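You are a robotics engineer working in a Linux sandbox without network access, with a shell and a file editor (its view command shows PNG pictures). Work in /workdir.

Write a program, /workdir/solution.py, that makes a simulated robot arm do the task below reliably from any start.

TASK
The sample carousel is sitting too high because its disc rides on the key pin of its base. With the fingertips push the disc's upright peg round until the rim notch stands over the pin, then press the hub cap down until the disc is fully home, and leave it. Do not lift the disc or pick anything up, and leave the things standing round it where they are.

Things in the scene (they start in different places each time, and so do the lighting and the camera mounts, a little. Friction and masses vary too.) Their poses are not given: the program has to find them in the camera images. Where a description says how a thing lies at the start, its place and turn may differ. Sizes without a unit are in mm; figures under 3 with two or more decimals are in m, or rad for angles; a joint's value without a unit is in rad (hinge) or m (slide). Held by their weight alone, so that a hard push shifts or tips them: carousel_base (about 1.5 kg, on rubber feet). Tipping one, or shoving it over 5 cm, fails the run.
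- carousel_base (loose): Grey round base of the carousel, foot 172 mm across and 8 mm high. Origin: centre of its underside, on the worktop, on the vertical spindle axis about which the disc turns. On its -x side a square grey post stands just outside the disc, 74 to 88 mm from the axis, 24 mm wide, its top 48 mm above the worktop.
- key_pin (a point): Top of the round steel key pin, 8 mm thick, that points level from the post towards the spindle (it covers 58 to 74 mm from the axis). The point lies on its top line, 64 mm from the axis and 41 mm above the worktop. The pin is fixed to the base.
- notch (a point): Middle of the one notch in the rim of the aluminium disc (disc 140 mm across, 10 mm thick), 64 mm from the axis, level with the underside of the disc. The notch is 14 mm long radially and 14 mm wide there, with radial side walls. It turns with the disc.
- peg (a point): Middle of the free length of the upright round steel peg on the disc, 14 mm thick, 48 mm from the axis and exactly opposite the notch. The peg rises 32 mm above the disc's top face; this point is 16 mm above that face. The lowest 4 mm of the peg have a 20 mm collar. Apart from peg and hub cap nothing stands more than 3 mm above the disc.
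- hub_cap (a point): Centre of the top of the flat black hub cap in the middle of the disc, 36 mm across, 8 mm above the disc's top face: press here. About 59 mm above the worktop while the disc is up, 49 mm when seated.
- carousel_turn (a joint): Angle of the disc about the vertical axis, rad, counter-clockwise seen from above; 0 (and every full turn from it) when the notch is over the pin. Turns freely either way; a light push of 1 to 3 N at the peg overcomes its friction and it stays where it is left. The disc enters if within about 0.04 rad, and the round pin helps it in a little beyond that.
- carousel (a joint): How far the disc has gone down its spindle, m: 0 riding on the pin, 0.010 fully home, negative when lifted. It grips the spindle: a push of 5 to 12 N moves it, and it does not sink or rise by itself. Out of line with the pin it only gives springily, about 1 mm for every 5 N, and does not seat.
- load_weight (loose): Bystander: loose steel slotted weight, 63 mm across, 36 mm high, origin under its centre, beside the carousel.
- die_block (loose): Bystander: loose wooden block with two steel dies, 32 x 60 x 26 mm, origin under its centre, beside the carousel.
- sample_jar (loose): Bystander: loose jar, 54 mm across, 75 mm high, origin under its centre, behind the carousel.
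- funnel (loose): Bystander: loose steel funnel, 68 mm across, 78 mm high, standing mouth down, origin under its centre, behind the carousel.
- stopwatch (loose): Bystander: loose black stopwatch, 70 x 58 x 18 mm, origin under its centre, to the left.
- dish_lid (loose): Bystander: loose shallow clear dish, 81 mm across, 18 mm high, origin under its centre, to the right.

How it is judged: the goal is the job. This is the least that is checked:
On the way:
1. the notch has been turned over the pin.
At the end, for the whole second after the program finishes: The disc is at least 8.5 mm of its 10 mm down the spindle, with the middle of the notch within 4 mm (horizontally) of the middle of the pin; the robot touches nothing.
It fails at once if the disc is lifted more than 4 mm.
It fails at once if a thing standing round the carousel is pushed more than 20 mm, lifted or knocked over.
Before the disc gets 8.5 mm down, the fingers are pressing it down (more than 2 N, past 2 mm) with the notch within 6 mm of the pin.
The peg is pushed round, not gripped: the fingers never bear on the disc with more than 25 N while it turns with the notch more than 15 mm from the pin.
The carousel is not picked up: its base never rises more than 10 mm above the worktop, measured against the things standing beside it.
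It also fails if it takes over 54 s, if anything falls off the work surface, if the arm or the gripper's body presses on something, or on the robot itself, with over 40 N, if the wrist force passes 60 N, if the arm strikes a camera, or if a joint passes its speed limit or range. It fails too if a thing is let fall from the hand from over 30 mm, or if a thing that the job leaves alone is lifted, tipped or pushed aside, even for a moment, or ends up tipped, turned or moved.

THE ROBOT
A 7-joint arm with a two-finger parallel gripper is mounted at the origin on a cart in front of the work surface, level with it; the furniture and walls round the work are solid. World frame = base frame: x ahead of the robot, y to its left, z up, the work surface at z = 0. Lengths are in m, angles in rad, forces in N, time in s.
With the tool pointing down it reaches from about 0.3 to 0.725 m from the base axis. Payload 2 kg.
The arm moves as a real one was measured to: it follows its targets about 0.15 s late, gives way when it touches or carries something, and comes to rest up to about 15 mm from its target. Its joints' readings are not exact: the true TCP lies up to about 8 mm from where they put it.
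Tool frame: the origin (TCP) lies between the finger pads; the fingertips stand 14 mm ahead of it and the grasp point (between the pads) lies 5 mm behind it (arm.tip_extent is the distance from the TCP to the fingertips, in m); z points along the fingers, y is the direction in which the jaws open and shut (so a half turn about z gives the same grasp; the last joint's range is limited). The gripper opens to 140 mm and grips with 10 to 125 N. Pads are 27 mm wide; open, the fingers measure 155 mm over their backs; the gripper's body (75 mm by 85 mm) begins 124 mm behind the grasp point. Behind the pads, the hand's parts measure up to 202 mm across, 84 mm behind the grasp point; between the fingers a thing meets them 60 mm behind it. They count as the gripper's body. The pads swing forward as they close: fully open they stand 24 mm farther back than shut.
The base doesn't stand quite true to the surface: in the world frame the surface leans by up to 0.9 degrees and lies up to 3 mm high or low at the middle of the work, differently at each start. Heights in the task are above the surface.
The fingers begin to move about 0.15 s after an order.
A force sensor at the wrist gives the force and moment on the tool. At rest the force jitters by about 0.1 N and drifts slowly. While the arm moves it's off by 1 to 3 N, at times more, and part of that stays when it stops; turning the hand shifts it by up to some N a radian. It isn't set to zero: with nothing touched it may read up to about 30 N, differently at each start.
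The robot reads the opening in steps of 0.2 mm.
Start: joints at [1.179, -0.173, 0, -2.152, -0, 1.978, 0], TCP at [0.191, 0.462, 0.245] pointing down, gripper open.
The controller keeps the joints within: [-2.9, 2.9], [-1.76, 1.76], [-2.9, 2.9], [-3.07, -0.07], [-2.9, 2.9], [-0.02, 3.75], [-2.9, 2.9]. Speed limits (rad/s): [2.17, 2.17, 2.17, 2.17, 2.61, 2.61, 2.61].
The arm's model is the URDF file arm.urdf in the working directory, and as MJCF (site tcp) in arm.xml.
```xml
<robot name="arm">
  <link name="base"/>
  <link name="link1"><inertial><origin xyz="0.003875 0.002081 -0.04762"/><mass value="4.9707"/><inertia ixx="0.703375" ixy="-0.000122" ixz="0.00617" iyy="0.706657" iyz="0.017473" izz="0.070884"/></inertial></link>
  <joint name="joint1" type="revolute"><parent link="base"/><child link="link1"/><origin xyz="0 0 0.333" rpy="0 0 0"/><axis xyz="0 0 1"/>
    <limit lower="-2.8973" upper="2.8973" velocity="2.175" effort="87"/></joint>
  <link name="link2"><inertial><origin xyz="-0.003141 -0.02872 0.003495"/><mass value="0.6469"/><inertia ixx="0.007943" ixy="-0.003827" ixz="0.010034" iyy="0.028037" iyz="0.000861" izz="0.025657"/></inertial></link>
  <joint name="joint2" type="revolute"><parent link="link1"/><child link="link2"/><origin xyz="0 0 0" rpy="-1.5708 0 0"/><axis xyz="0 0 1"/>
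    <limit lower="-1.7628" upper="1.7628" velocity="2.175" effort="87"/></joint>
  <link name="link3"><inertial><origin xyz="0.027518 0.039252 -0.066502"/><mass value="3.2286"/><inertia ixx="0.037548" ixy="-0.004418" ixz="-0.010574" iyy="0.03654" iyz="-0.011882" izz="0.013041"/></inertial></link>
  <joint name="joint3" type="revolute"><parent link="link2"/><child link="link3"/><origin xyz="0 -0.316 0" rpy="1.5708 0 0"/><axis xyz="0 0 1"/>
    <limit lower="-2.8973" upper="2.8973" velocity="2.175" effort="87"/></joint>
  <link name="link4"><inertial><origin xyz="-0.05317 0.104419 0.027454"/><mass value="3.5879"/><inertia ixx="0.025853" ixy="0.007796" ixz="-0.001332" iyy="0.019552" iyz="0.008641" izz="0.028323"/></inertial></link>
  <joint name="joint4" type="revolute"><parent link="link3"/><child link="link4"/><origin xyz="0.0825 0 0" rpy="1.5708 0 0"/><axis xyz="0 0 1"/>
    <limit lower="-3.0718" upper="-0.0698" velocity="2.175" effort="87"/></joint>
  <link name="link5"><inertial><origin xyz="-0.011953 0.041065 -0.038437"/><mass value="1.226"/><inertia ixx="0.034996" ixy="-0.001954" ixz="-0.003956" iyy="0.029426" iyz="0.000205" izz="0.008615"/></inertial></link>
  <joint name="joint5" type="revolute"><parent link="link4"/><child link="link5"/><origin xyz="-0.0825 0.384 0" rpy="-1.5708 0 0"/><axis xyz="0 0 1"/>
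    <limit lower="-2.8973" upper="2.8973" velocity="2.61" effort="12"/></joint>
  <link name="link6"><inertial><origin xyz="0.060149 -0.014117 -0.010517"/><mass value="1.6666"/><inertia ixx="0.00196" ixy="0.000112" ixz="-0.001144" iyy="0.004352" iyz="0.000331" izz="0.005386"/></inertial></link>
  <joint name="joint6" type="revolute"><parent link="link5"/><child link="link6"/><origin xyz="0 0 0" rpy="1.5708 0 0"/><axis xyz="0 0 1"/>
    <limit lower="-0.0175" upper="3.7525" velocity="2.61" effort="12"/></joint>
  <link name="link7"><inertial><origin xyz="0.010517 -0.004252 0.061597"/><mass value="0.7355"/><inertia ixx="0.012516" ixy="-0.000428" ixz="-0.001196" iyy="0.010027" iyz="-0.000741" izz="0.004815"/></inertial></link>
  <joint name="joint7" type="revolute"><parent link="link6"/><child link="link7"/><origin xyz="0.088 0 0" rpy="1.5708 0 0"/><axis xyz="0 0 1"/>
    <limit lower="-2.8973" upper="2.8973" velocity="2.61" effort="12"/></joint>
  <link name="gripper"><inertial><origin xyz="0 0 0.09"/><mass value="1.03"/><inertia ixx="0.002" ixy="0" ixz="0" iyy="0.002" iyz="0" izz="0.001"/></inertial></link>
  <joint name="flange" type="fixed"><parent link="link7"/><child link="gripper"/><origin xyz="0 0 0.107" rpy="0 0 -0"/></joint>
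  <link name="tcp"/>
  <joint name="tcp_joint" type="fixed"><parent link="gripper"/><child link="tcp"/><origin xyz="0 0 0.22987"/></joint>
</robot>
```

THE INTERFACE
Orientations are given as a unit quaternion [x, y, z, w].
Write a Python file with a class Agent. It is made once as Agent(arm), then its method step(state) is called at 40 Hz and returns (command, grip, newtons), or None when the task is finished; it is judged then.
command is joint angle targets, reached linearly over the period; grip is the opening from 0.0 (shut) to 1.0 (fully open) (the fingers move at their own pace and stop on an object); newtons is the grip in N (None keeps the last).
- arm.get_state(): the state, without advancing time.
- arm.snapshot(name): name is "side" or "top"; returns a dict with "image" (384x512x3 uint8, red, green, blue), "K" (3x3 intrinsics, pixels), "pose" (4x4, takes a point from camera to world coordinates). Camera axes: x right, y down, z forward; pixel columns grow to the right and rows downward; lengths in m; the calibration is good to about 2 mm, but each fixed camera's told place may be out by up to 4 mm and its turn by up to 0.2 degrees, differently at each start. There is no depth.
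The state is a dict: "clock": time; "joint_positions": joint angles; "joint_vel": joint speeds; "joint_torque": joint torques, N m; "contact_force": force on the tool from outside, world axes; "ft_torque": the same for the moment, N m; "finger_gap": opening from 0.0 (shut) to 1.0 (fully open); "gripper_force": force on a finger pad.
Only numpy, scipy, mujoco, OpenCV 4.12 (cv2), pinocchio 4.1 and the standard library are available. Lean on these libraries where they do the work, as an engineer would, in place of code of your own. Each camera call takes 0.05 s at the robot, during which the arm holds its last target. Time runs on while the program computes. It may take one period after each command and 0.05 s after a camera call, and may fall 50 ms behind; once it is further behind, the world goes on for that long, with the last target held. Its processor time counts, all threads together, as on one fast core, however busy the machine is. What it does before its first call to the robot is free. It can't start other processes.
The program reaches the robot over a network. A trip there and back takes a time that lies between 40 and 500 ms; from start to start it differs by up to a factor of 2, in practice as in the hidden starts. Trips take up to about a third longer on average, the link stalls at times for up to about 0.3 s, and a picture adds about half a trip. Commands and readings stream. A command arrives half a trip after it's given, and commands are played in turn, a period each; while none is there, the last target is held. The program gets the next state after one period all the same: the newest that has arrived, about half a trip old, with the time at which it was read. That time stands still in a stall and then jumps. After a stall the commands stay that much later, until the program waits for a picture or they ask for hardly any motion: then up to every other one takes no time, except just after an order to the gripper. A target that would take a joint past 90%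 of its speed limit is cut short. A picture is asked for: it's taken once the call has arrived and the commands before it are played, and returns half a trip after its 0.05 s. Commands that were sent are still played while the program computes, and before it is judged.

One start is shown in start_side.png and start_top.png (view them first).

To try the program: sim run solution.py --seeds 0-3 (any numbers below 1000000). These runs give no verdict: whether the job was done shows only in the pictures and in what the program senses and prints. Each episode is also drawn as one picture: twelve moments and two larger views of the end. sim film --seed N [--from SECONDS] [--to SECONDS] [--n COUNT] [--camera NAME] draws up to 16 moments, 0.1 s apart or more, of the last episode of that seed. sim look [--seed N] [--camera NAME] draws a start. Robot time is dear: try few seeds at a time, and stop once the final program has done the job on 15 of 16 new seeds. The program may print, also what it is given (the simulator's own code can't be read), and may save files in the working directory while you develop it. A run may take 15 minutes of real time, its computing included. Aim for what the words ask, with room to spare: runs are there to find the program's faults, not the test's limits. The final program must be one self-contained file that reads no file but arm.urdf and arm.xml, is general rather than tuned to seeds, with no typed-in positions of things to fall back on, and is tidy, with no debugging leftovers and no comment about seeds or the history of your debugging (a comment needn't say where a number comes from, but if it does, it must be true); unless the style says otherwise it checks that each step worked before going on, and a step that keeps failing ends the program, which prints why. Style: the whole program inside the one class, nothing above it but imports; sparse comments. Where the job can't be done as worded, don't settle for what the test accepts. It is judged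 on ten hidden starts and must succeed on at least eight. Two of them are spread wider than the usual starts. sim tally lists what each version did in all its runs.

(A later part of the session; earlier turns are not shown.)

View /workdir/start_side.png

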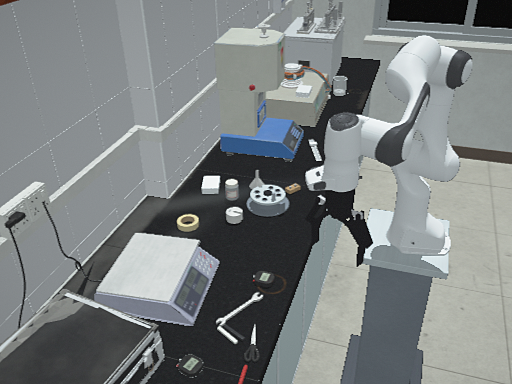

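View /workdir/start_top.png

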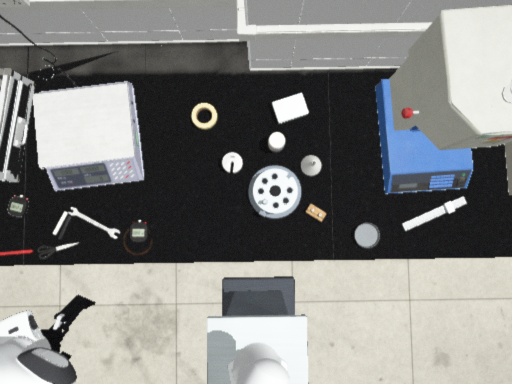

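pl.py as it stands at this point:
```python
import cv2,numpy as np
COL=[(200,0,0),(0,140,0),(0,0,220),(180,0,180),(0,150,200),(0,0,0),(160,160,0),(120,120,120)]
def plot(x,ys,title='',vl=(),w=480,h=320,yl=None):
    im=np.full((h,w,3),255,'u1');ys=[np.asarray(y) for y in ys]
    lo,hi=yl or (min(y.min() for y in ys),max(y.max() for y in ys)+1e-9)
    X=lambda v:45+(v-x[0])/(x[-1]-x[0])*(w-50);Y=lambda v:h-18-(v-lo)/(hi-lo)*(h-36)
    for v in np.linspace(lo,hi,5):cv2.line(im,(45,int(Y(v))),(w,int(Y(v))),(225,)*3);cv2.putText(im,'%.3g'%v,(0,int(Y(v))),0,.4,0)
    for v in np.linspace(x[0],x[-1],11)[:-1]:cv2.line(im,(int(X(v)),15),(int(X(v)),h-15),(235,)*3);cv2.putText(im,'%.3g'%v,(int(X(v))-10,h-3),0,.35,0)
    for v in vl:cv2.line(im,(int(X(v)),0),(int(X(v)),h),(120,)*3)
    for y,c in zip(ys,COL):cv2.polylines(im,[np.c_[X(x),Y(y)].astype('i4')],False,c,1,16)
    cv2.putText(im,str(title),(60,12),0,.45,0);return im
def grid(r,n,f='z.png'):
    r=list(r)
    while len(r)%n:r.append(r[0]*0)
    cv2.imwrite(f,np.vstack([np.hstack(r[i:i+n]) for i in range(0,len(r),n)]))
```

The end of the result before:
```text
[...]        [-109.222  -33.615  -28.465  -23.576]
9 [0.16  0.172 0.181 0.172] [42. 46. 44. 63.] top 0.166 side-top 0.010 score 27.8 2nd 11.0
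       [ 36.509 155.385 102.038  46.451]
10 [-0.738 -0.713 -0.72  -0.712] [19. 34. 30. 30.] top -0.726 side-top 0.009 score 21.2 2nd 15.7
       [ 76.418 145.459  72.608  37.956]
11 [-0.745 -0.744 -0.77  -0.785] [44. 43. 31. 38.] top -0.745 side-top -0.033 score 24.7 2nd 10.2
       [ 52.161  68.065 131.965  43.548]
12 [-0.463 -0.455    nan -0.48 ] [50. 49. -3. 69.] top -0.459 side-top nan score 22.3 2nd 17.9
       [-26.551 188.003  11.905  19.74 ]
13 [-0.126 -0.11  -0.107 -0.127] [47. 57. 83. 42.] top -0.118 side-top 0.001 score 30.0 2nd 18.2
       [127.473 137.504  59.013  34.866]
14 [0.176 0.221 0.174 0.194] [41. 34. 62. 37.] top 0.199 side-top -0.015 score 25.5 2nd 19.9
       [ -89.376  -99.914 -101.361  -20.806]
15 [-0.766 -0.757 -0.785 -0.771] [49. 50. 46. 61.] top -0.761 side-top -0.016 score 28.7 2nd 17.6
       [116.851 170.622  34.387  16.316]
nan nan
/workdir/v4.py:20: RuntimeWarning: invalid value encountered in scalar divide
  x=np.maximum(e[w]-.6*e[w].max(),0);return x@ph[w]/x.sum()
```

```bash
cd /workdir; cat > exp.py <<'E'
import numpy as np, mujoco, pickle
from scipy.spatial.transform import Rotation as Rot
class Agent:
    def __init__(s,arm):
        s.arm=arm;s.m=mujoco.MjModel.from_xml_path('arm.xml');s.d=mujoco.MjData(s.m)
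        s.st=arm.get_state();s.q=s.st['joint_positions'].copy();s.x=np.r_[s.fk(s.q)[0],1.179];s.log=[];s.pics=[];s.g=s.run();s.I=np.zeros(7);s.ki=0;s.H=[s.q]*10
    def fk(s,q):
        s.d.qpos[:]=q;mujoco.mj_kinematics(s.m,s.d);mujoco.mj_comPos(s.m,s.d)
        J=np.zeros((6,7));mujoco.mj_jacSite(s.m,s.d,J[:3],J[3:],0)
        return s.d.site_xpos[0].copy(),s.d.site_xmat[0].reshape(3,3).copy(),J
    def ik(s,x):
        q=s.q.copy();c,n=np.cos(x[3]),np.sin(x[3]);R=np.array([[c,n,0],[n,-c,0],[0,0,-1]])
        for _ in range(3):
            p,r,J=s.fk(q);e=np.r_[x[:3]-p,Rot.from_matrix(R@r.T).as_rotvec()];k=[0,1,3,4,5,6]
            q[k]+=np.linalg.solve(J[:,k],e)
        return q
    def tick(s,x):
        s.x=np.array(x);s.q=s.ik(s.x);s.H.append(s.q)
        s.I+=s.ki*.025*(s.H[-9]-s.st['joint_positions'])
        s.log.append(np.r_[s.st['clock'],s.x,s.fk(s.st['joint_positions'])[0],s.q,s.q+s.I,s.st['joint_positions'],s.st['contact_force'],s.st['joint_torque'],s.st['finger_gap']])
        yield s.q+s.I
    def path(s,f,T):
        for u in np.linspace(0,1,int(T*40)+1)[1:]: yield from s.tick(f(u*u*(3-2*u)))
    def go(s,x,T):
        a=s.x.copy();yield from s.path(lambda u:a+u*(np.array(x)-a),T)
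    def run(s):
        c=np.array([.529,.008])
        arc=lambda a:np.r_[c+.048*np.array([np.cos(a),np.sin(a)]),.14,a]
        yield from s.go(np.r_[arc(1.5)[:2],.2,1.5],2.2);yield from s.go(arc(1.5),1);yield from s.go(s.x,.7)
        yield from s.path(lambda u:arc(1.5-2*u),3);yield from s.go(s.x,.7)
        yield from s.path(lambda u:arc(-.5+.3*u),2);yield from s.go(s.x,.7)
        s.ki=2;yield from s.go(s.x,1.5)
        yield from s.path(lambda u:arc(-.2+1.5*u),2.5);yield from s.go(s.x,1)
        yield from s.go(np.r_[c,.10,.7],1);yield from s.go(s.x,1)
        s.pics.append([s.arm.snapshot(n) for n in('side','top')])
        f0=s.st['contact_force'][2]
        while s.st['contact_force'][2]-f0<8 and s.x[2]>.04: yield from s.tick(s.x-[0,0,.015/40,0])
        s.ki=0;yield from s.go(s.x,.6);s.pics.append([s.arm.snapshot(n) for n in('side','top')])
        yield from s.go(s.x+[0,0,.05,0],1)
        pickle.dump((np.array(s.log),s.pics),open('exp.pkl','wb'))
    def step(s,st):
        s.st=st;q=next(s.g,None)
        return None if q is None else (q,0.,20)
E
sim run exp.py --seeds 0
cat > p1.py <<'E'
from pl import *;import pickle
L,P=pickle.load(open('exp.pkl','rb'));t=np.arange(len(L))/40
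k=dict(w=640,h=300)
sh=lambda a:np.r_[np.repeat(a[:1],8,0),a[:-8]]
r=[plot(t,[np.degrees(L[:,15+j]-L[:,22+j]),np.degrees(sh(L[:,8+j])-L[:,22+j]),np.clip(np.gradient(L[:,22+j])*400,-1,1)],'j%d cmd-q, ref(lag)-q, vel'%(j+1),yl=(-2.5,2.5),**k) for j in range(7)]
r+=[plot(t,(1e3*(L[:,5:8]-sh(L[:,1:4]))).T,'xyz err',yl=(-15,15),**k),plot(t,(L[:,29:32]-L[0,29:32]).T,'F',**k),plot(t,[L[:,0]-t,L[:,-1]],'clock, gap',**k),plot(t[-200:],[L[-200:,3],L[-200:,7]],'z',**k),plot(t[-200:],(L[-200:,29:32]-L[-200,29:32]).T,'F',**k)]
grid(r,3)
cv2.imwrite('z2.png',np.vstack([np.hstack([cv2.resize(p['image'][100:250,180:330,::-1],None,fx=5,fy=5,interpolation=2) for p in q]) for q in P]))
E
python3 p1.py
```

View /workdir/z.png

View /workdir/z2.png

```text
seed 0: ran (22.74 s)
  peaks (forces smoothed over 0.04 s; joint_speed as a share of its limit): {'wrist_N': 12.5, 'joint_speed': 0.39}
seed 0 drawn, picture: /workdir/pics/film_17_0.png
1 run
```

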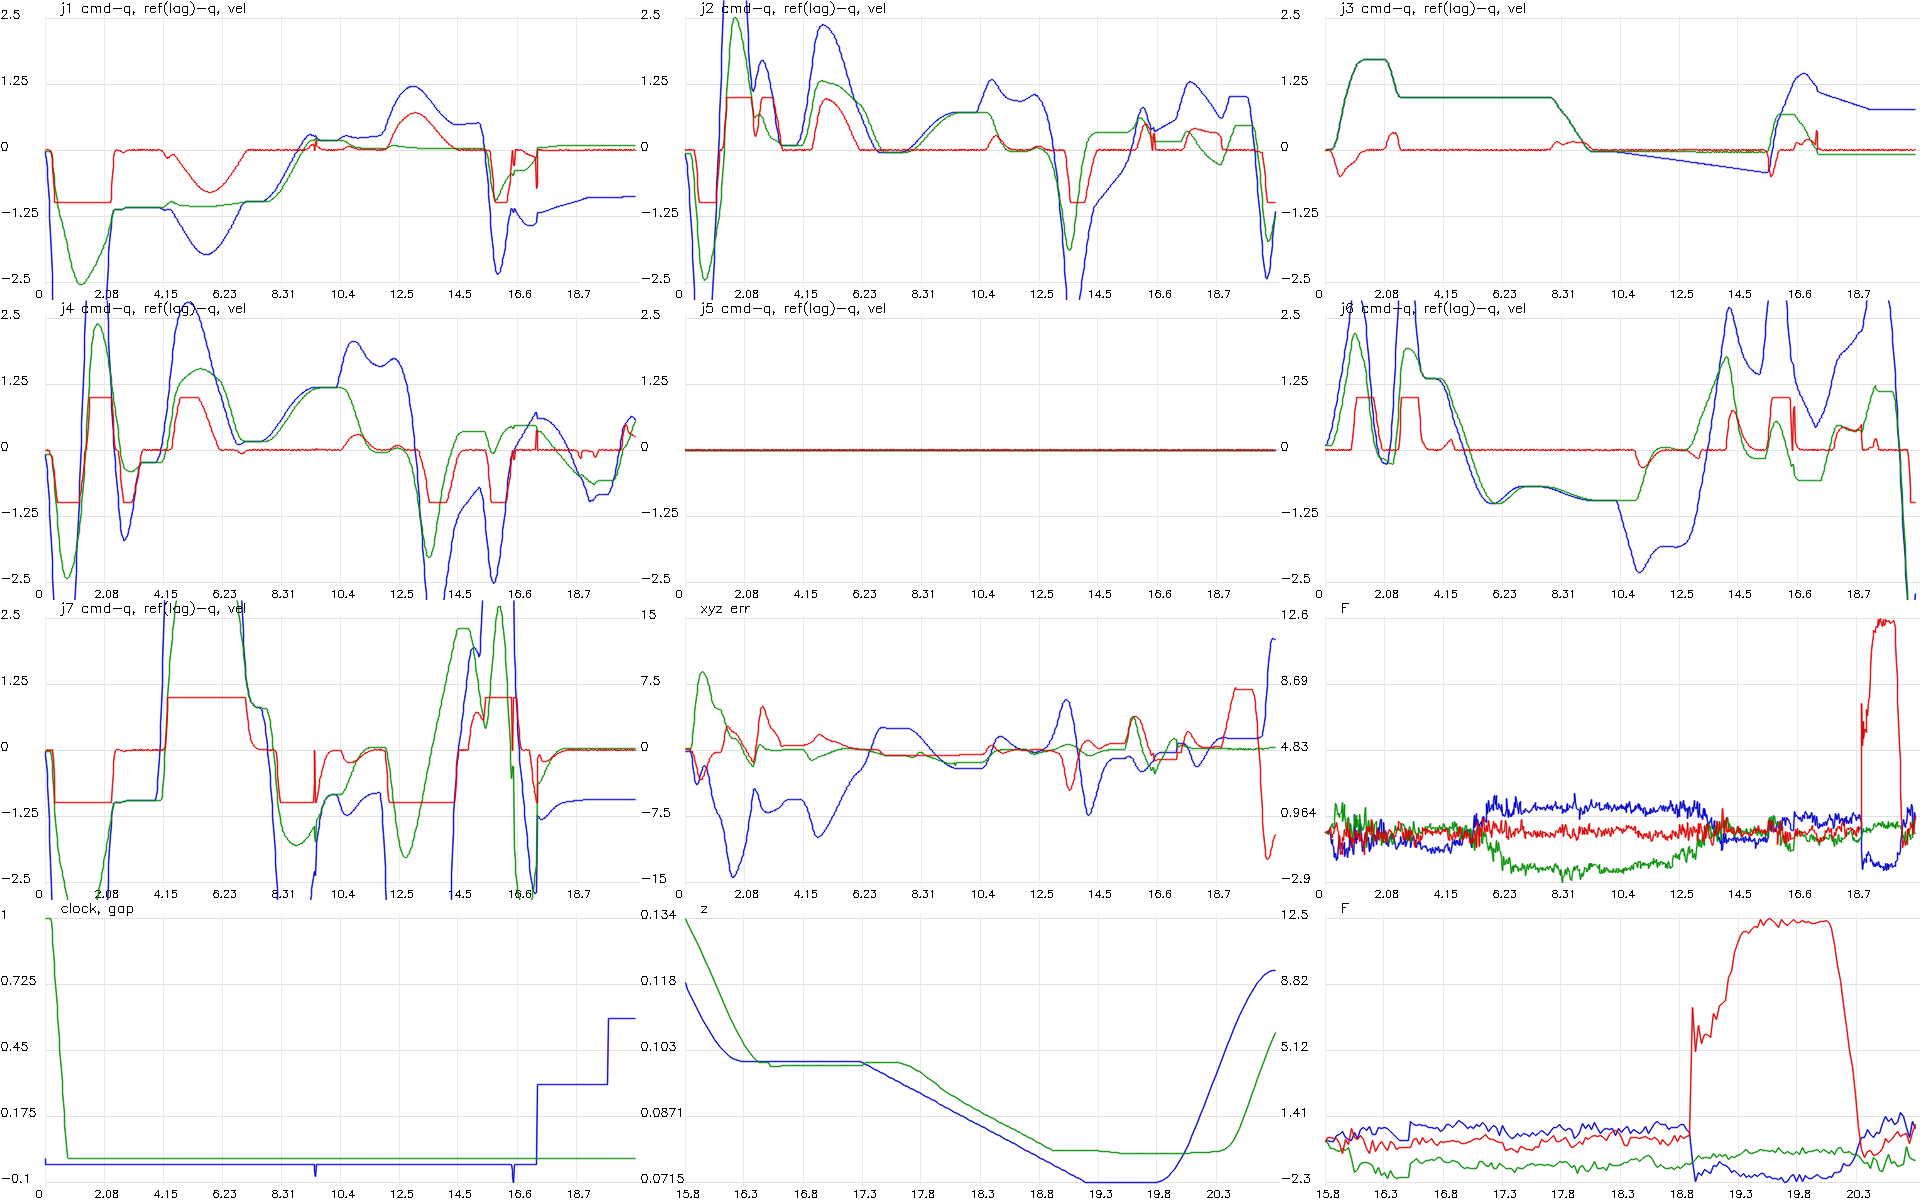

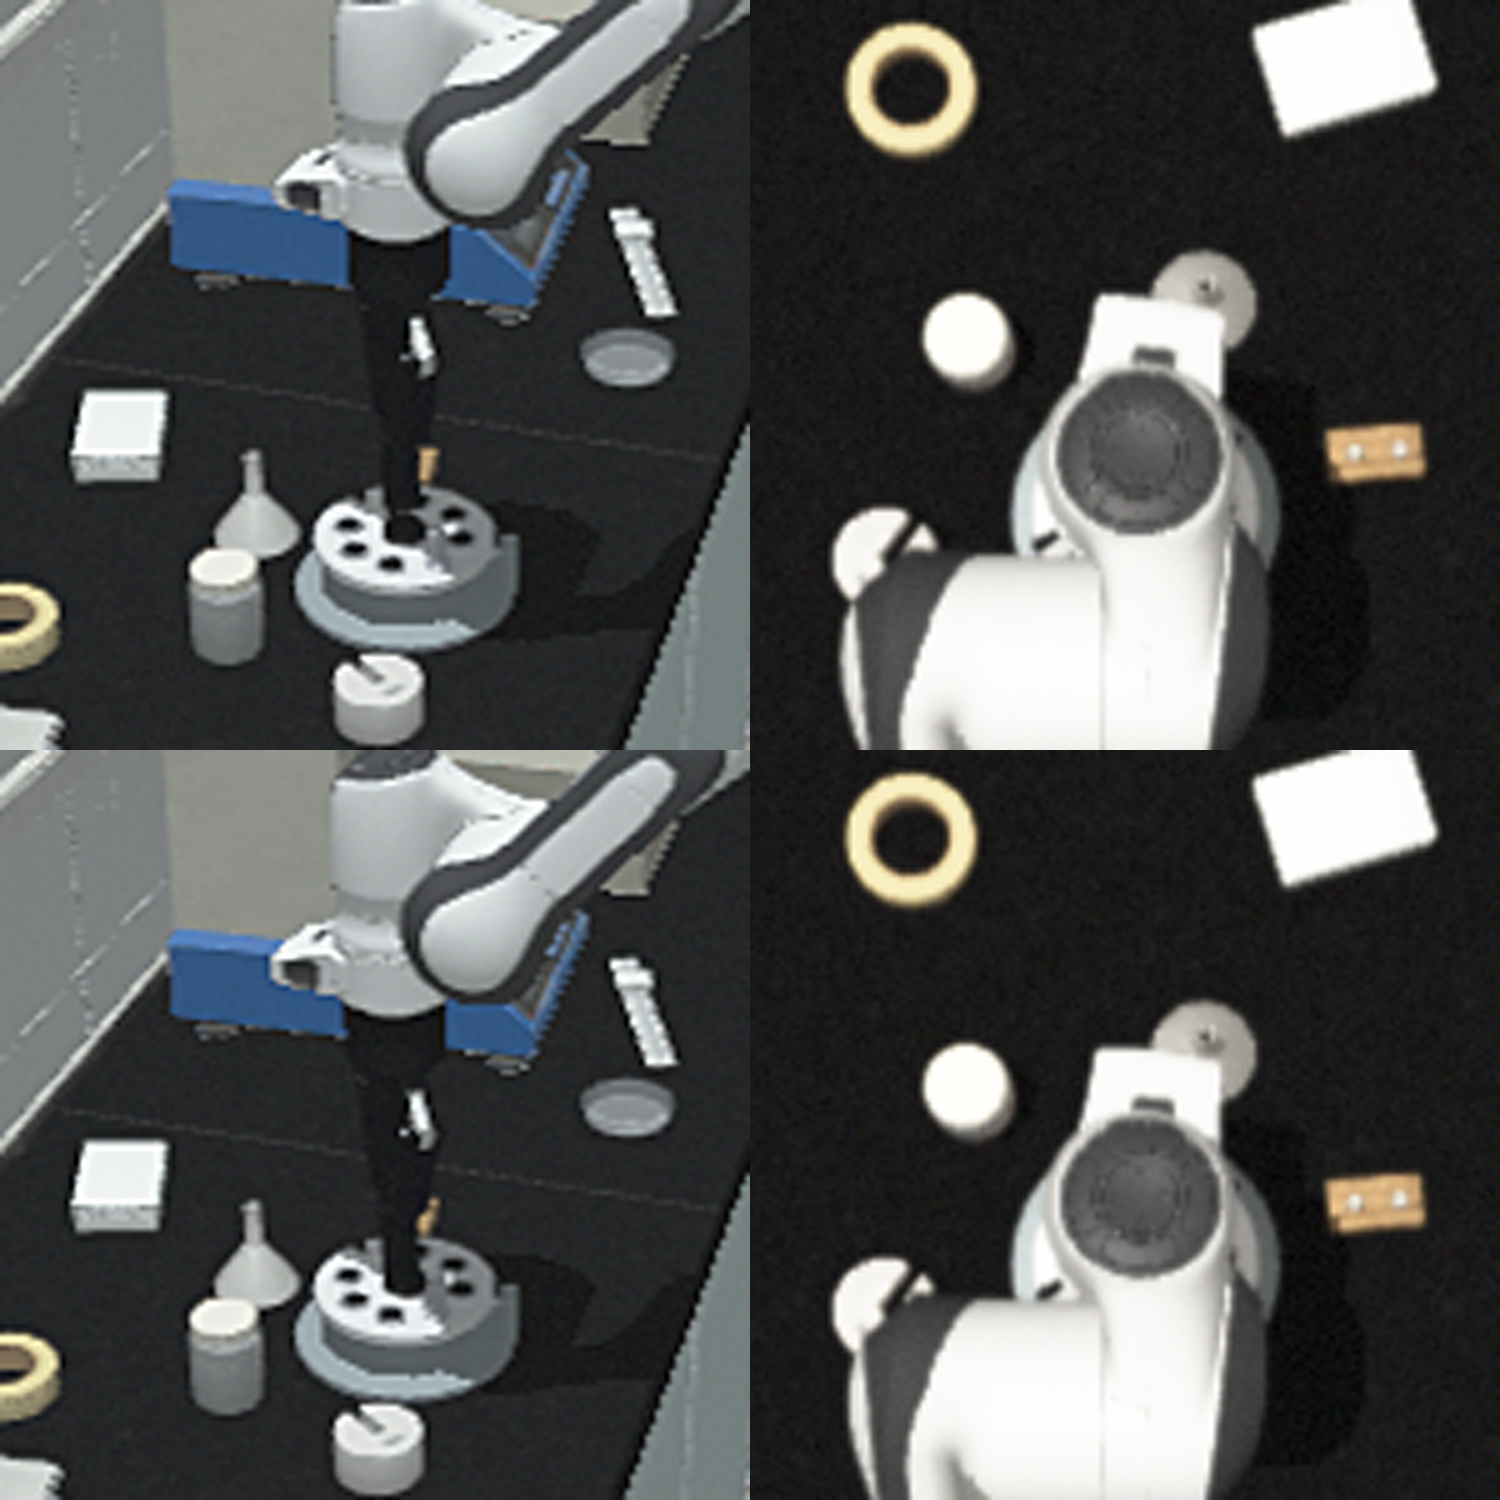

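```bash
cd /workdir; cat > idn.py <<'E'
import numpy as np,pickle,mujoco
from scipy.optimize import least_squares
from scipy.signal import savgol_filter as sg
np.set_printoptions(precision=3,suppress=True,linewidth=200)
L,P=pickle.load(open('exp.pkl','rb'));L=L[:680]
m=mujoco.MjModel.from_xml_path('arm.xml');d=mujoco.MjData(m)
t=L[:,0];tc=np.arange(len(L))/40;tt=tc
u,i=np.unique(t,return_index=True)
I=lambda T,Y,x:np.stack([np.interp(x,T,y) for y in Y.T],1)
q=I(u,L[i,22:29],tt);tau=I(u,L[i,32:39],tt);v=sg(q,9,3,1,.025,axis=0);a=sg(q,13,3,2,.025,axis=0)
Js=[];G=[];M=[]
for k in range(len(q)):
    d.qpos[:]=q[k];d.qvel[:]=0;mujoco.mj_forward(m,d);J=np.zeros((6,7));mujoco.mj_jacSite(m,d,J[:3],J[3:],0)
    J2=np.zeros((6,7));mujoco.mj_jacBody(m,d,J2[:3],J2[3:],m.body('gripper').id);Js.append((J,J2));g=d.qfrc_bias.copy();G.append(g)
    d.qvel[:]=v[k];mujoco.mj_forward(m,d);o=np.zeros(7);mujoco.mj_mulM(m,d,o,a[k]);M.append(o+d.qfrc_bias-g)
G=np.array(G);M=np.array(M);Js=np.array(Js)
for w in(0,1):
  J=Js[:,w]
  JJ=np.einsum('nki,nkj->nij',J[:,:3],J[:,:3]);JR=np.einsum('nki,nkj->nij',J[:,3:],J[:,3:]);mv=lambda A,x:np.einsum('nij,nj->ni',A,x)
  def res(p):
    e=I(tc+p[0],L[:,15:22],tt)-q
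    T=np.array([40,30,50,25,35,25,10])*p[1]*e+p[2]*mv(JJ,e)+p[3]*mv(JR,e)-np.array([4,6,5,5,3,2,1])*p[4]*v-p[5]*mv(JJ,v)-p[6]*mv(JR,v)
    r=T-M-p[7:14]*np.sign(v)-p[14:21]
    return np.r_[r[abs(v)>.006],(p[1]-1)*20,p[14:21]*.5]
  s=least_squares(res,np.r_[.07,1,750,15,1,37,2,np.ones(7)*.5,np.zeros(7)],loss='soft_l1',f_scale=.1,x_scale='jac')
  print(w,s.x[:7],s.x[7:14],s.x[14:],np.median(abs(s.fun)),s.fun.std())
from pl import *
grid([plot(tt,[(tau-G)[:,j],np.sign(v[:,j])*(abs(v[:,j])>.006)],j,w=640) for j in range(7)],3)
E
python3 idn.py
```

```text
0 [-0.116  0.094 58.625  0.072  0.262 18.142  0.034] [ 0.06   0.08  -0.136 -0.067 59.892  0.168  0.044] [-0.005 -0.074  0.167  0.148  0.     0.059  0.004] 0.050550292673027755 0.49374123187634067
1 [  0.123   0.808 707.184  13.792   0.99   37.526   1.822] [  0.874   1.324   0.517   0.613 366.6     0.682   0.319] [ 0.068 -0.662  0.24   0.625 -0.     0.105 -0.03 ] 0.027574945313216956 0.12376793156992326
```

```bash
cd /workdir; cat >> idn.py <<'E'
def res2(p): return res(np.r_[p[0],1,750,15,1,37,2,p[1:]])
s=least_squares(res2,np.r_[.1,np.ones(7)*.5,np.zeros(7)],loss='soft_l1',f_scale=.1);print(s.x,np.median(abs(s.fun)),s.fun.std())
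e=I(tc+s.x[0],L[:,15:22],tt)-q
T=np.array([40,30,50,25,35,25,10])*e+750*mv(JJ,e)+15*mv(JR,e)-np.array([4,6,5,5,3,2,1])*v-37*mv(JJ,v)-2*mv(JR,v)-M
grid([plot(tt,[T[:,j],(tau-G-M)[:,j],np.sign(v[:,j])*(abs(v[:,j])>.006)*.3],j+1,w=640,yl=(-2.5,2.5)) for j in range(7)],3)
E
python3 idn.py | tail -1
```

View /workdir/z.png

```text
[ 0.129  0.918  1.525  0.434  0.733  4.066  0.841  0.393  0.043 -0.745  0.44   0.681  0.     0.109 -0.036] 0.03382599724223962 0.1118155751645814
```

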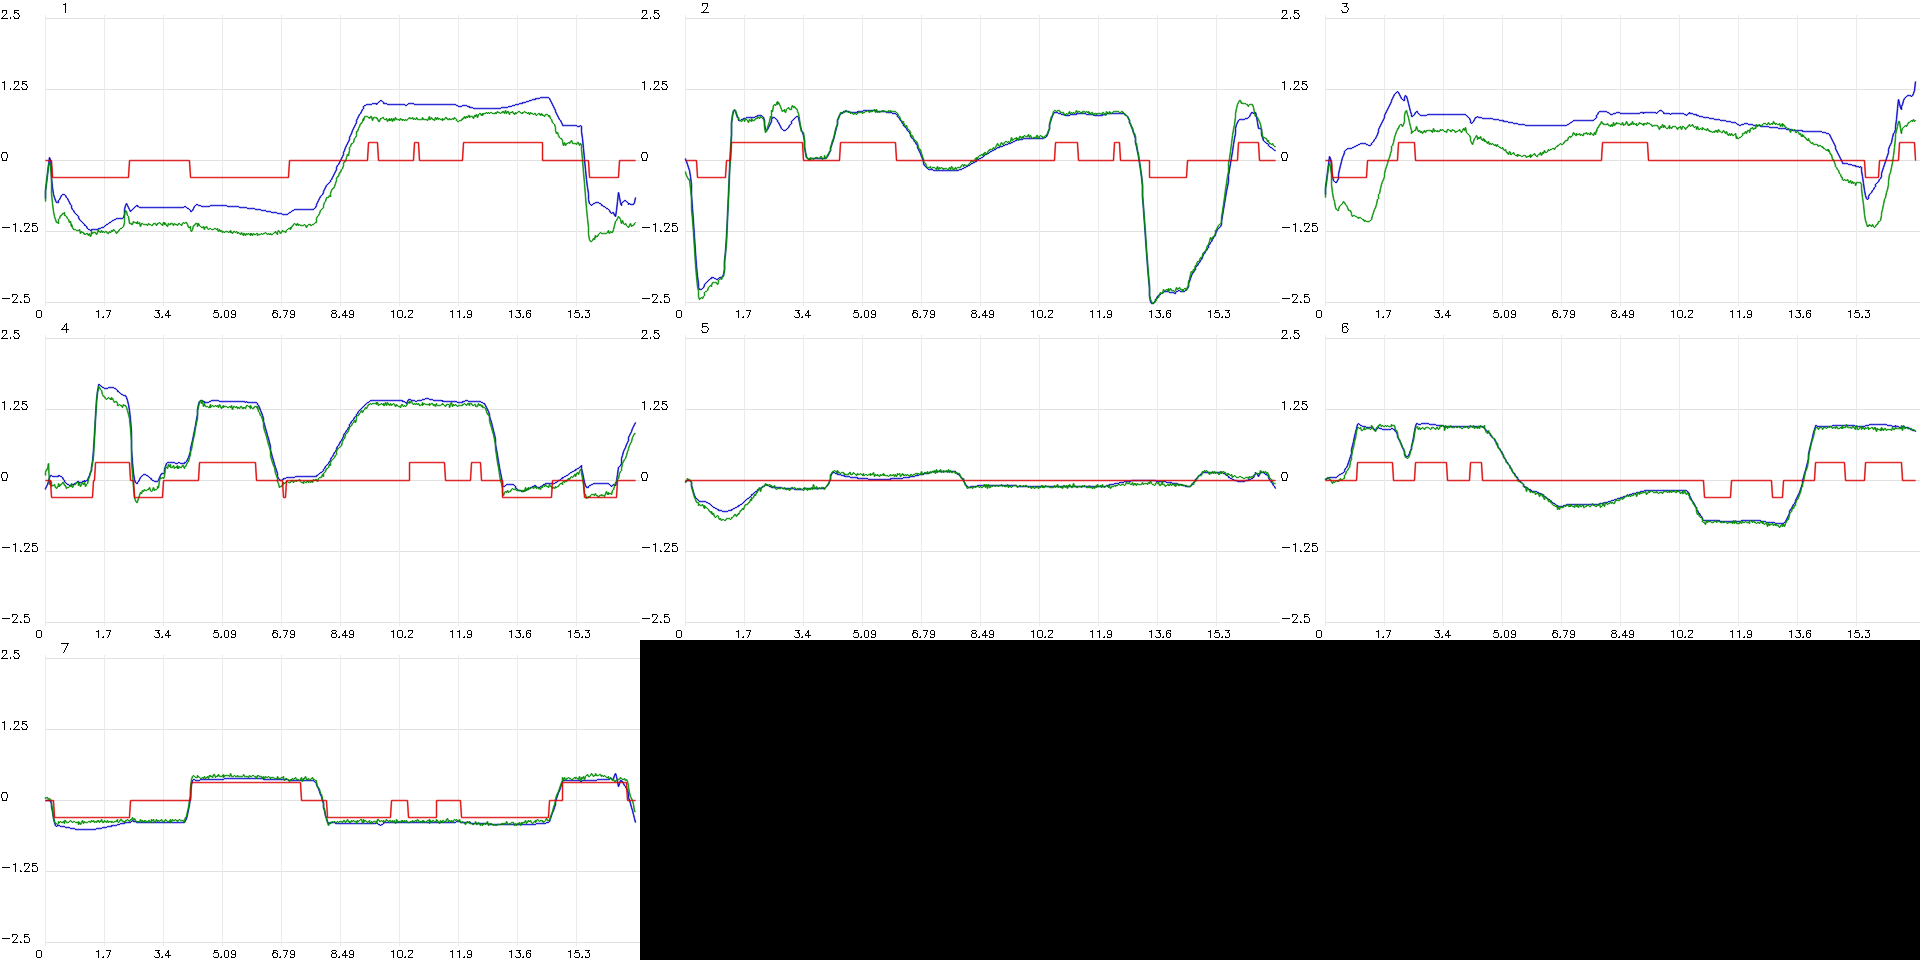

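```bash
cd /workdir; cat > solution.py <<'E'
from collections import deque

import cv2
import mujoco
import numpy as np
from scipy.ndimage import map_coordinates, maximum_filter1d, median_filter
from scipy.optimize import least_squares
from scipy.spatial.transform import Rotation


class Agent:
    """Pushes the carousel's peg round with shut fingers, then presses the hub cap home.

    The disc's angle is the bearing of its peg from the spindle, read from its six dark wells.
    A hand pose is (x, y, z, yaw) of the TCP, pointing down.
    """

    DT = 0.025
    LAST_TRY, DEADLINE = 41.0, 51.0

    PEG_ORBIT, PEG_RADIUS, PAD_THICKNESS = 0.048, 0.007, 0.0075
    WELL_ORBIT, WELL_Z = 0.045, 0.053
    WELL_ANGLES = np.radians([45, 90, 135, 225, 270, 315])
    HUB_Z, POST_Z, TRAVEL = 0.059, 0.048, 0.010
    PUSH_HEIGHT, CLEAR_HEIGHT = 0.006, 0.038  # fingertips above the hub cap
    ALIGNED, OVERSHOT = 0.010, 0.022
    MAX_TWIST = 2.72

    # Approximate stiffness and friction of the arm, for feed-forward.
    JOINT_STIFFNESS = np.diag([40.0, 30, 50, 25, 35, 25, 10])
    FLANGE_STIFFNESS = np.diag([750.0, 750, 750, 15, 15, 15])
    FRICTION = np.array([0.9, 1.45, 0.0, 0.7, 0.0, 0.8, 0.35])
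    TORQUE_BIAS = np.array([0.0, -0.7, 0.0, 0.65, 0.0, 0.1, 0.0])
    LAG_TICKS = 9

    def __init__(self, arm):
        self.arm = arm
        self.model = mujoco.MjModel.from_xml_path("arm.xml")
        self.data = mujoco.MjData(self.model)
        self.state = arm.get_state()
        self.fresh = True
        self.q = np.array(self.state["joint_positions"])
        position, rotation, _ = self.kinematics(self.q)
        self.pose = np.r_[position, np.arctan2(rotation[1, 0], rotation[0, 0])]
        self.trail = deque([position] * 20, maxlen=20)
        self.forces = deque([self.state["contact_force"]], maxlen=8)
        self.drag = np.zeros(7)
        self.trim = np.zeros(3)
        self.contacts = []
        self.program = self.run()

    def step(self, state):
        self.fresh = state["clock"] > self.state["clock"]
        self.state = state
        if self.fresh:
            self.forces.append(state["contact_force"])
        command = next(self.program, None)
        return None if command is None else (command, 0.0, 20.0)

    # The job

    def run(self):
        try:
            yield from self.survey()
            yield from self.touch_hub()
            for offset in self.sense * np.array([0.0, 0.07, -0.07]):
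                yield from self.turn_to(self.goal + offset)
                if (yield from self.press_home()):
                    print("The disc is home.")
                    break
                if self.state["clock"] > self.LAST_TRY:
                    raise RuntimeError("the disc did not go home and there is no time to try again")
            else:
                raise RuntimeError("the disc did not go home at any of three angles")
        except RuntimeError as error:
            print(f"Stopped: {error}.")
        yield from self.move(self.pose + [0, 0, 0.06, 0], 0.8)
        yield from self.hold(0.3)

    def survey(self):
        # Swing aside so that the hand hides nothing from the side camera.
        bearing = np.arctan2(self.pose[1], self.pose[0]) + 0.2
        aside = self.polar(np.hypot(*self.pose[:2]), bearing)
        yield from self.move(np.r_[aside, self.pose[2], bearing], 0.6)
        for attempt in range(3):
            yield from self.hold(0.2)
            try:
                self.locate(self.picture("top"), self.picture("side"))
                break
            except RuntimeError:
                if attempt == 2:
                    raise
        self.plan_turn()

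    def plan_turn(self):
        """Choose the way round and the hand's half turn that suit the last joint's range."""
        ahead = (self.goal - self.angle) % (2 * np.pi)
        self.heading = np.arctan2(self.centre[1], self.centre[0])

        def cost(option):
            turn, flip = option
            twist = np.abs(self.goal - np.array([turn, 0]) + flip - self.heading)
            excess = np.maximum(twist - [self.MAX_TWIST, self.MAX_TWIST - 0.3], 0)
            return abs(turn) + excess @ [3, 10] + 0.01 * twist.max()

        turn, self.flip = min(((turn, flip) for turn in (ahead, ahead - 2 * np.pi)
                               for flip in (-np.pi, 0, np.pi)), key=cost)
        self.angle, self.sense = self.goal - turn, np.sign(turn)

    def touch_hub(self):
        """Feel the height of the hub cap in the arm's own readings."""
        expected = self.HUB_Z + self.arm.tip_extent
        yaw = self.yaw_at(self.angle)
        yield from self.move(np.r_[self.centre, expected + 0.10, yaw], 2.6)
        yield from self.move(np.r_[self.centre, expected + 0.019, yaw], 1.2)
        yield from self.hold(0.6)
        if not (yield from self.push_down(expected - 0.025, 0.012, 4.0)):
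            raise RuntimeError("the fingertips did not meet the hub cap")
        self.hub_z = self.position()[2]
        if abs(self.hub_z - expected) > 0.016:
            raise RuntimeError("the fingertips met something other than the hub cap")

    def turn_to(self, goal):
        reach, misses = 0.0, 0
        for _ in range(5):
            self.sense = np.sign(goal - self.angle)
            engaged = yield from self.get_behind_peg(reach, 0.005 * misses)
            followed = engaged and (yield from self.push_peg(goal, reach))
            yield from self.leave_peg()
            if followed:
                yield from self.move(self.over_hub(self.CLEAR_HEIGHT), 0.8)
                self.look(0.2)
                if abs(goal - self.angle) < self.OVERSHOT + self.ALIGNED:
                    return
            else:
                self.look(0.6)
                misses += 1
                if engaged:
                    reach = 0.010 if reach <= 0 else -0.010
        raise RuntimeError("the notch could not be brought over the pin")

    def get_behind_peg(self, reach, extra_gap):
        gap = (0.007 if len(self.contacts) > 2 else 0.016) + extra_gap
        lead = -self.sense * (self.PEG_RADIUS + self.PAD_THICKNESS + gap)
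        low = self.at_peg(self.angle, lead, reach)
        high = np.r_[low[:2], self.hub_z + self.CLEAR_HEIGHT, low[3]]
        yield from self.move(np.r_[self.pose[:2], high[2], self.pose[3]], 0.6)
        yield from self.move(high, 0.9)
        yield from self.hold(0.3)
        free = yield from self.move(low, 1.0, max_force=7.0)
        return free and (yield from self.hold(0.3, max_force=7.0))

    def push_peg(self, goal, reach):
        """Push in shrinking strokes, looking after each. False if the peg was lost or jammed."""
        for _ in range(16):
            left = self.sense * (goal - self.angle)
            if left < self.ALIGNED:
                return True
            self.check_time()
            stroke = self.sense * min(1.1, max(0.78 * left, min(left - 0.003, 0.04)))
            start = self.angle
            lead = (self.pose - self.at_peg(start, 0, reach))[:2] @ self.tangent(self.yaw_at(start) - self.flip)
            slip = self.pose - self.at_peg(start, lead, reach)
            free = yield from self.follow(
                lambda u: self.at_peg(start + u * stroke, lead, reach) + (1 - u) * slip,
                0.3 + 1.1 * abs(stroke), max_force=12.0)
            if not free:
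                return False
            yield from self.settle()
            self.look(abs(stroke) / 2 + 0.3, stroke / 2)
            if not self.note_contact(self.sense * (self.angle - start) > 0.03):
                return False
        return False

    def note_contact(self, peg_moved):
        """Refine the spindle's place from where the fingers meet the peg. False if they passed it."""
        normal = self.tangent(self.pose[3] - self.flip)
        peg = self.seen_centre + self.polar(self.PEG_ORBIT, self.angle)
        offset = (self.position()[:2] - peg) @ normal + self.sense * (self.PEG_RADIUS + self.PAD_THICKNESS)
        if self.sense * offset > 0.018:
            return False
        if peg_moved:
            self.contacts.append(np.r_[normal, offset])
            rows = np.vstack([self.contacts, 0.3 * np.eye(2, 3)])
            self.centre = self.seen_centre + np.linalg.lstsq(rows[:, :2], rows[:, 2], rcond=None)[0]
        return True

    def leave_peg(self):
        back = self.pose[:2] - 0.007 * self.sense * self.tangent(self.pose[3] - self.flip)
        yield from self.move(np.r_[back, self.pose[2:]], 0.4)
        yield from self.move(np.r_[back, self.hub_z + self.CLEAR_HEIGHT, self.pose[3]], 0.6)

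    def press_home(self):
        self.check_time()
        yield from self.move(self.over_hub(0.006), 0.7)
        yield from self.hold(0.4)
        pressed = yield from self.push_down(self.hub_z - self.TRAVEL - 0.035, 0.018, 19.0)
        yield from self.hold(0.4, trim=False)
        felt = self.hub_z - self.position()[2]
        yield from self.move(self.over_hub(self.CLEAR_HEIGHT), 1.0, trim=False)
        yield from self.hold(0.3)
        seen = self.look_at_depth()
        return pressed and min(felt, seen) > 0.007 and (felt + seen) / 2 > 0.0085

    def check_time(self):
        if self.state["clock"] > self.DEADLINE - 3:
            raise RuntimeError("out of time")

    def yaw_at(self, angle):
        return self.heading + np.clip(angle + self.flip - self.heading, -self.MAX_TWIST, self.MAX_TWIST)

    def at_peg(self, angle, lead, reach):
        yaw = self.yaw_at(angle)
        xy = self.centre + self.polar(self.PEG_ORBIT + reach, angle) + lead * self.tangent(yaw - self.flip)
        return np.r_[xy, self.hub_z + self.PUSH_HEIGHT, yaw]

    def over_hub(self, height):
        return np.r_[self.centre, self.hub_z + height, self.pose[3]]

    # Motion

    def kinematics(self, q):
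        self.data.qpos[:] = q
        mujoco.mj_kinematics(self.model, self.data)
        mujoco.mj_comPos(self.model, self.data)
        jacobian = np.zeros((6, 7))
        mujoco.mj_jacSite(self.model, self.data, jacobian[:3], jacobian[3:], self.model.site("tcp").id)
        site = self.data.site("tcp")
        return site.xpos.copy(), site.xmat.reshape(3, 3).copy(), jacobian

    def position(self):
        return self.kinematics(self.state["joint_positions"])[0]

    def force(self, samples):
        return np.median(list(self.forces)[-samples:], axis=0)

    def command(self, pose, trim):
        """Joint targets for a pose, with friction fed forward and the remaining error trimmed out."""
        if trim and self.fresh:
            error = self.trail[-self.LAG_TICKS] - self.position()
            # Error along the path may be mere delay, so it is left alone.
            course = self.trail[-1] - self.trail[0]
            if self.trail[-self.LAG_TICKS + 2] @ course > self.trail[-self.LAG_TICKS - 2] @ course + 1e-7:
                course = self.trail[-self.LAG_TICKS + 2] - self.trail[-self.LAG_TICKS - 2]
            error -= course * (error @ course) / (course @ course + 1e-10)
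            self.trim = np.clip(self.trim + 1.8 * self.DT * np.clip(error, -0.004, 0.004), -0.012, 0.012)
        self.pose = np.array(pose)
        self.trail.append(self.pose[:3])

        wanted = Rotation.from_euler("xz", [np.pi, pose[3]]).as_matrix()
        q, used = self.q.copy(), [0, 1, 3, 4, 5, 6]
        for _ in range(2):
            position, rotation, jacobian = self.kinematics(q)
            miss = np.r_[pose[:3] + self.trim - position, Rotation.from_matrix(wanted @ rotation.T).as_rotvec()]
            q[used] += np.linalg.solve(jacobian[:, used], miss)
        self.drag = np.clip(self.drag + (q - self.q) / 0.002, -1, 1)
        self.q = q

        mujoco.mj_jacBody(self.model, self.data, jacobian[:3], jacobian[3:], self.model.body("gripper").id)
        stiffness = self.JOINT_STIFFNESS + jacobian.T @ self.FLANGE_STIFFNESS @ jacobian
        return q + np.linalg.solve(stiffness, self.FRICTION * self.drag + self.TORQUE_BIAS)

    def follow(self, path, seconds, max_force=np.inf, trim=True):
        """Ease along path(0..1). False if the force changed by more than max_force."""
        tare = self.force(8)
        for u in np.linspace(0, 1, round(seconds / self.DT) + 1)[1:]:
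            yield self.command(path(u * u * (3 - 2 * u)), trim)
            if np.linalg.norm(self.force(3) - tare) > max_force:
                return False
        return True

    def move(self, pose, seconds, **options):
        start = self.pose
        return (yield from self.follow(lambda u: start + u * (pose - start), seconds, **options))

    def hold(self, seconds, **options):
        return (yield from self.move(self.pose, seconds, **options))

    def settle(self):
        yield from self.hold(0.3, trim=False)
        for _ in range(8):
            before, clock = self.position(), self.state["clock"]
            yield from self.hold(0.1, trim=False)
            if self.state["clock"] > clock + 0.05 and np.linalg.norm(self.position() - before) < 0.0002:
                return

    def push_down(self, floor, speed, newtons):
        """Lower the hand until it stands still against the given force. False if it never does."""
        tare = self.force(8)[2]
        heights = deque([np.inf], maxlen=5)
        while self.pose[2] > floor:
            yield self.command(self.pose - [0, 0, speed * self.DT * self.fresh, 0], False)
            if self.fresh:
                heights.append(self.position()[2])
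                force = self.force(3)[2] - tare
                stalled = heights[0] - heights[-1] < 2 * speed * self.DT
                if force > newtons and stalled or force > newtons + 6:
                    return True
        return False

    # Vision

    @staticmethod
    def polar(radius, angle):
        return np.stack([radius * np.cos(angle), radius * np.sin(angle)], axis=-1)

    def tangent(self, angle):
        return self.polar(1.0, angle + np.pi / 2)

    @staticmethod
    def grid(half, pitch):
        return np.dstack(np.mgrid[-half:half + 1, -half:half + 1]) * pitch

    def picture(self, name):
        shot = self.arm.snapshot(name)
        return dict(shot, grey=cv2.cvtColor(shot["image"].astype(np.float32), cv2.COLOR_RGB2GRAY))

    @staticmethod
    def project(shot, xy, z):
        points = np.concatenate([xy, np.broadcast_to(z, xy.shape[:-1])[..., None]], axis=-1)
        local = (points - shot["pose"][:3, 3]) @ shot["pose"][:3, :3]
        return (local / local[..., 2:] @ shot["K"].T)[..., :2]

    def sample(self, shot, xy, z):
        pixels = self.project(shot, xy, z)
        return map_coordinates(shot["grey"], [pixels[..., 1], pixels[..., 0]], order=1, mode="nearest")

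    def locate(self, top, side):
        # The worktop within the arm's reach.
        centre = self.match_disc(top, np.array([0.52, 0.0]), 0.26, None)
        centre, angle = self.read_wells(top, centre, np.arange(0, np.pi, 0.03))
        side_centre = self.match_disc(side, centre, 0.03, angle)
        side_centre, side_angle = self.read_wells(side, side_centre, angle + np.arange(-0.1, 0.1, 0.03))
        views = (top, centre), (side, side_centre)

        # The wells repeat every half turn: the peg and the notch tell the halves apart.
        def brightness(bearing):
            notch = self.polar(np.linspace(0.060, 0.066, 4)[:, None], bearing + np.pi + np.array([-0.04, 0, 0.04]))
            peg = self.polar(self.PEG_ORBIT, bearing)
            outline = self.polar(self.PEG_RADIUS, np.arange(0, 2 * np.pi, 0.4))
            return (sum(self.sample(shot, c + notch, 0.051).mean() for shot, c in views)
                    + self.sample(side, np.tile(side_centre + peg, (6, 1)), np.linspace(0.056, 0.072, 6)).mean()
                    + self.sample(top, centre + peg + outline, 0.07).mean())

        self.angle = min(angle, angle + np.pi, key=brightness)
        self.goal = self.find_post(views)
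        self.side_centre = self.raised_centre = side_centre
        self.side_bias = (side_angle - angle) / 2
        self.centre = self.seen_centre = centre + [0.33, 0.15] * (side_centre - centre)

    def match_disc(self, shot, near, span, angle):
        pitch, half = 0.002, 36
        offsets = self.grid(half, pitch)
        radius = np.linalg.norm(offsets, axis=2)
        if angle is None:
            template = np.where(abs(radius - self.WELL_ORBIT) < 0.007, 0.6, radius > 0.018)
        else:
            wells = self.polar(self.WELL_ORBIT, angle + self.WELL_ANGLES)
            off_wells = np.linalg.norm(offsets[:, :, None] - wells, axis=3).min(2) > 0.009
            template = off_wells & (radius > 0.018) & (radius < 0.068)
        area = near + self.grid(round(span / pitch) + half, pitch)
        match = cv2.matchTemplate(self.sample(shot, area, self.WELL_Z), template.astype(np.float32),
                                  cv2.TM_CCOEFF_NORMED)
        if match.max() < 0.35:
            raise RuntimeError("the disc was not found")
        i, j = np.unravel_index(match.argmax(), match.shape)
        return area[i + half, j + half]

    def read_wells(self, shot, centre, angles):
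        """The disc's centre and angle, from the wells that are in plain view."""
        half, pitch = 80, 0.001
        flat = self.sample(shot, centre + self.grid(half, pitch), self.WELL_Z)
        # Closing fills in the wells but keeps the fingers, the hub cap and broad shadows.
        ground = cv2.morphologyEx(flat, cv2.MORPH_CLOSE, cv2.getStructuringElement(cv2.MORPH_ELLIPSE, (27, 27)))
        dark = (ground - flat) / (ground + 5)

        def read(image, xy):
            return map_coordinates(image, np.moveaxis(xy / pitch + half, -1, 0), order=1, mode="nearest")

        rim = self.polar(0.014, np.arange(0, 2 * np.pi, np.pi / 8))
        slots = self.polar(self.WELL_ORBIT, angles[:, None] + np.r_[self.WELL_ANGLES, 0, np.pi])
        core = read(dark, slots[:, :, None] + rim * 0.4).mean(2)
        likeness = np.maximum(core - read(dark, slots[:, :, None] + rim).mean(2), 0)
        angle = angles[np.argmax(likeness[:, :6].sum(1) - 0.5 * likeness[:, 6:].sum(1))]

        window = self.grid(14, pitch).reshape(-1, 2)
        window = window[np.linalg.norm(window, axis=1) < 0.0141]
        wells = self.polar(self.WELL_ORBIT, angle + self.WELL_ANGLES)
        for _ in range(4):
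            darkness = read(dark, wells[:, None] + window)
            peak = darkness.max(1)
            weight = np.clip(darkness / (peak[:, None] + 1e-6) - 0.3, 1e-9, 0.5)
            wells = wells + weight @ window / weight.sum(1)[:, None]
        around = read(flat, wells[:, None] + rim).min(1) / (read(flat, wells) + 1)
        clear = (peak > 0.35) & (around > 1.5) & (read(dark, wells[:, None] + rim).max(1) < 0.6 * peak)
        if clear.sum() < 3:
            raise RuntimeError("too few of the disc's wells can be seen")

        seen = self.project(shot, centre + wells[clear], self.WELL_Z)

        def misfit(p):
            model = p[:2] + self.polar(self.WELL_ORBIT, p[2] + self.WELL_ANGLES[clear])
            return (self.project(shot, model, self.WELL_Z) - seen).ravel()

        fit = least_squares(misfit, np.r_[centre, angle], loss="soft_l1", f_scale=0.2, x_scale=[1, 1, 20])
        if np.median(abs(fit.fun)) > 0.4:
            raise RuntimeError("the disc's wells do not fit their pattern")
        return fit.x[:2], fit.x[2]

    def find_post(self, views):
        """The bearing opposite the post, from the edges of its lit top in both views."""
        bearings = np.arange(-1.4, 1.4, 0.002)
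        outward, across = self.polar(-1.0, bearings)[:, None], self.tangent(bearings)[:, None]

        def strip(view, radii, offsets):
            shot, centre = view
            radii, offsets = np.broadcast_arrays(radii, offsets)
            points = centre + outward * radii[:, None] + across * offsets[:, None]
            return self.sample(shot, points, self.POST_Z).mean(1)

        top, side = views
        sides = [strip(view, radii, k * (0.0115 - blur)) - strip(view, radii, k * (0.0115 + blur))
                 for view, radii, blur in ((top, np.linspace(0.080, 0.090, 11), 0.0015),
                                           (side, np.linspace(0.078, 0.087, 10), 0.002))
                 for k in (1, -1)]
        width = np.linspace(-0.009, 0.009, 7)
        bulge = strip(top, 0.088, width)
        bulge -= median_filter(bulge, 401, mode="nearest")
        patch = strip(side, 0.082, width)
        patch -= median_filter(patch, 401, mode="nearest")
        cues = [maximum_filter1d(edge, 15) for edge in sides] + [bulge, patch]
        score = np.array([1.5, 1.5, 1, 1, 1.5, 1]) @ np.sqrt(np.clip(cues, 0, 40))
        best = np.argmax(np.convolve(score, np.ones(15), "same"))
        if score[best] < 22:
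            raise RuntimeError("the post was not found")

        near = abs(bearings - bearings[best]) < 0.05
        peaks = np.maximum(np.array(sides)[:, near], 1e-6)
        crests = np.maximum(peaks - 0.6 * peaks.max(1, keepdims=True), 0)
        estimates = (crests @ bearings[near] / crests.sum(1)).reshape(2, 2).mean(1)
        trust = np.minimum(peaks.max(1).reshape(2, 2).min(1), 30) ** 2 * [1.5, 1]
        return np.average(estimates, weights=trust)

    def watch(self, measure):
        for attempt in range(3):
            try:
                return measure(self.picture("side"))
            except RuntimeError:
                if attempt == 2:
                    raise

    def look(self, span, turned=0.0):
        angles = self.angle + turned + np.arange(-span, span, 0.03)
        self.side_centre, angle = self.watch(lambda shot: self.read_wells(shot, self.side_centre, angles))
        self.angle = angle - self.side_bias

    def look_at_depth(self):
        """How far the disc has sunk: seen from the side, it then seems to lie nearer the camera."""
        def measure(shot):
            near = self.match_disc(shot, self.side_centre, 0.02, self.angle)
            centre, angle = self.read_wells(shot, near, self.angle + np.arange(-0.15, 0.15, 0.03))
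            sight = shot["pose"][:3, 3] - np.r_[centre, self.WELL_Z]
            return centre, angle, (centre - self.side_centre) @ sight[:2] * sight[2] / (sight[:2] @ sight[:2])

        raised, self.side_centre = self.side_centre, self.raised_centre
        self.side_centre, angle, depth = self.watch(measure)
        self.angle = angle - self.side_bias
        return depth
E
python3 - <<'E'
s=open('/workdir/solution.py').read()
s=s.replace("""        raised, self.side_centre = self.side_centre, self.raised_centre
""","").replace("(centre - self.side_centre) @ sight[:2]","(centre - self.raised_centre) @ sight[:2]")
s=s.replace("""            course = self.trail[-1] - self.trail[0]
            if self.trail[-self.LAG_TICKS + 2] @ course > self.trail[-self.LAG_TICKS - 2] @ course + 1e-7:
                course = self.trail[-self.LAG_TICKS + 2] - self.trail[-self.LAG_TICKS - 2]
""","""            course = self.trail[-1] - self.trail[0]
""").replace("deque([position] * 20, maxlen=20)","deque([position] * (2 * self.LAG_TICKS), maxlen=2 * self.LAG_TICKS)")
open('/workdir/solution.py','w').write(s)
E
cat > tv.py <<'E'
import pickle,glob,sys,time,numpy as np,cv2,re
src=open('solution.py').read()
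src=src.replace("        if score[best] < 22:","        self.dbg=[score[best],score[abs(bearings-bearings[best])>.14].max()]\n        if score[best] < 22:").replace("        return np.average(estimates","        self.dbg+=[*estimates,*trust]\n        return np.average(estimates").replace("        if clear.sum() < 3:","        self.nc.append(int(clear.sum()))\n        if clear.sum() < 3:").replace("        if match.max() <","        self.nc.append(round(float(match.max()),2))\n        if match.max() <").replace("        self.angle = min(angle","        self.nc.append(int(brightness(angle)-brightness(angle+np.pi)))\n        self.angle = min(angle")
exec(src);np.set_printoptions(precision=3,suppress=True,linewidth=200)
G=lambda s:dict(s,grey=cv2.cvtColor(s['image'].astype('f4'),cv2.COLOR_RGB2GRAY))
def new():
    a=Agent.__new__(Agent);a.nc=[];return a
if __name__=='__main__':
  B=[]
  for f in sorted(glob.glob('data/s*.pkl'),key=lambda f:int(f[6:-4])):
    d=pickle.load(open(f,'rb'));a=new();t=time.time()
    a.locate(G(d['top'][0]),G(d['side'][0]));a.plan_turn();B.append([2*a.side_bias,a.dbg[3]-a.dbg[2]])
    print(f[5:-4],a.centre,'goal %.3f turn %.2f flip %.1f bias %.3f'%(a.goal,a.goal-a.angle,a.flip,2*a.side_bias),np.array(a.dbg),a.nc,'%.2fs'%(time.time()-t))
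  print(np.mean(B,0),np.std(B,0))
  L,P=pickle.load(open('exp.pkl','rb'));d=pickle.load(open('data/s0.pkl','rb'));a=new();a.locate(G(d['top'][0]),G(d['side'][0]));print(a.angle,a.side_centre)
  for p in P:print(a.read_wells(G(p[0]),a.side_centre,a.angle+np.arange(-1,1,.03)),a.nc[-1])
E
python3 tv.py
```

```text
s0 [0.527 0.008] goal 0.202 turn -2.22 flip 0.0 bias -0.000 [  45.718   26.262    0.203    0.201 1350.     715.043] [0.35, 6, 0.75, 6, -362] 0.06s
Traceback (most recent call last):
  File "/workdir/tv.py", line 12, in <module>
    a.locate(G(d['top'][0]),G(d['side'][0]));a.plan_turn();B.append([2*a.side_bias,a.dbg[3]-a.dbg[2]])
    ~~~~~~~~^^^^^^^^^^^^^^^^^^^^^^^^^^^^^^^^
  File "<string>", line 328, in locate
  File "<string>", line 365, in match_disc
RuntimeError: the disc was not found
```

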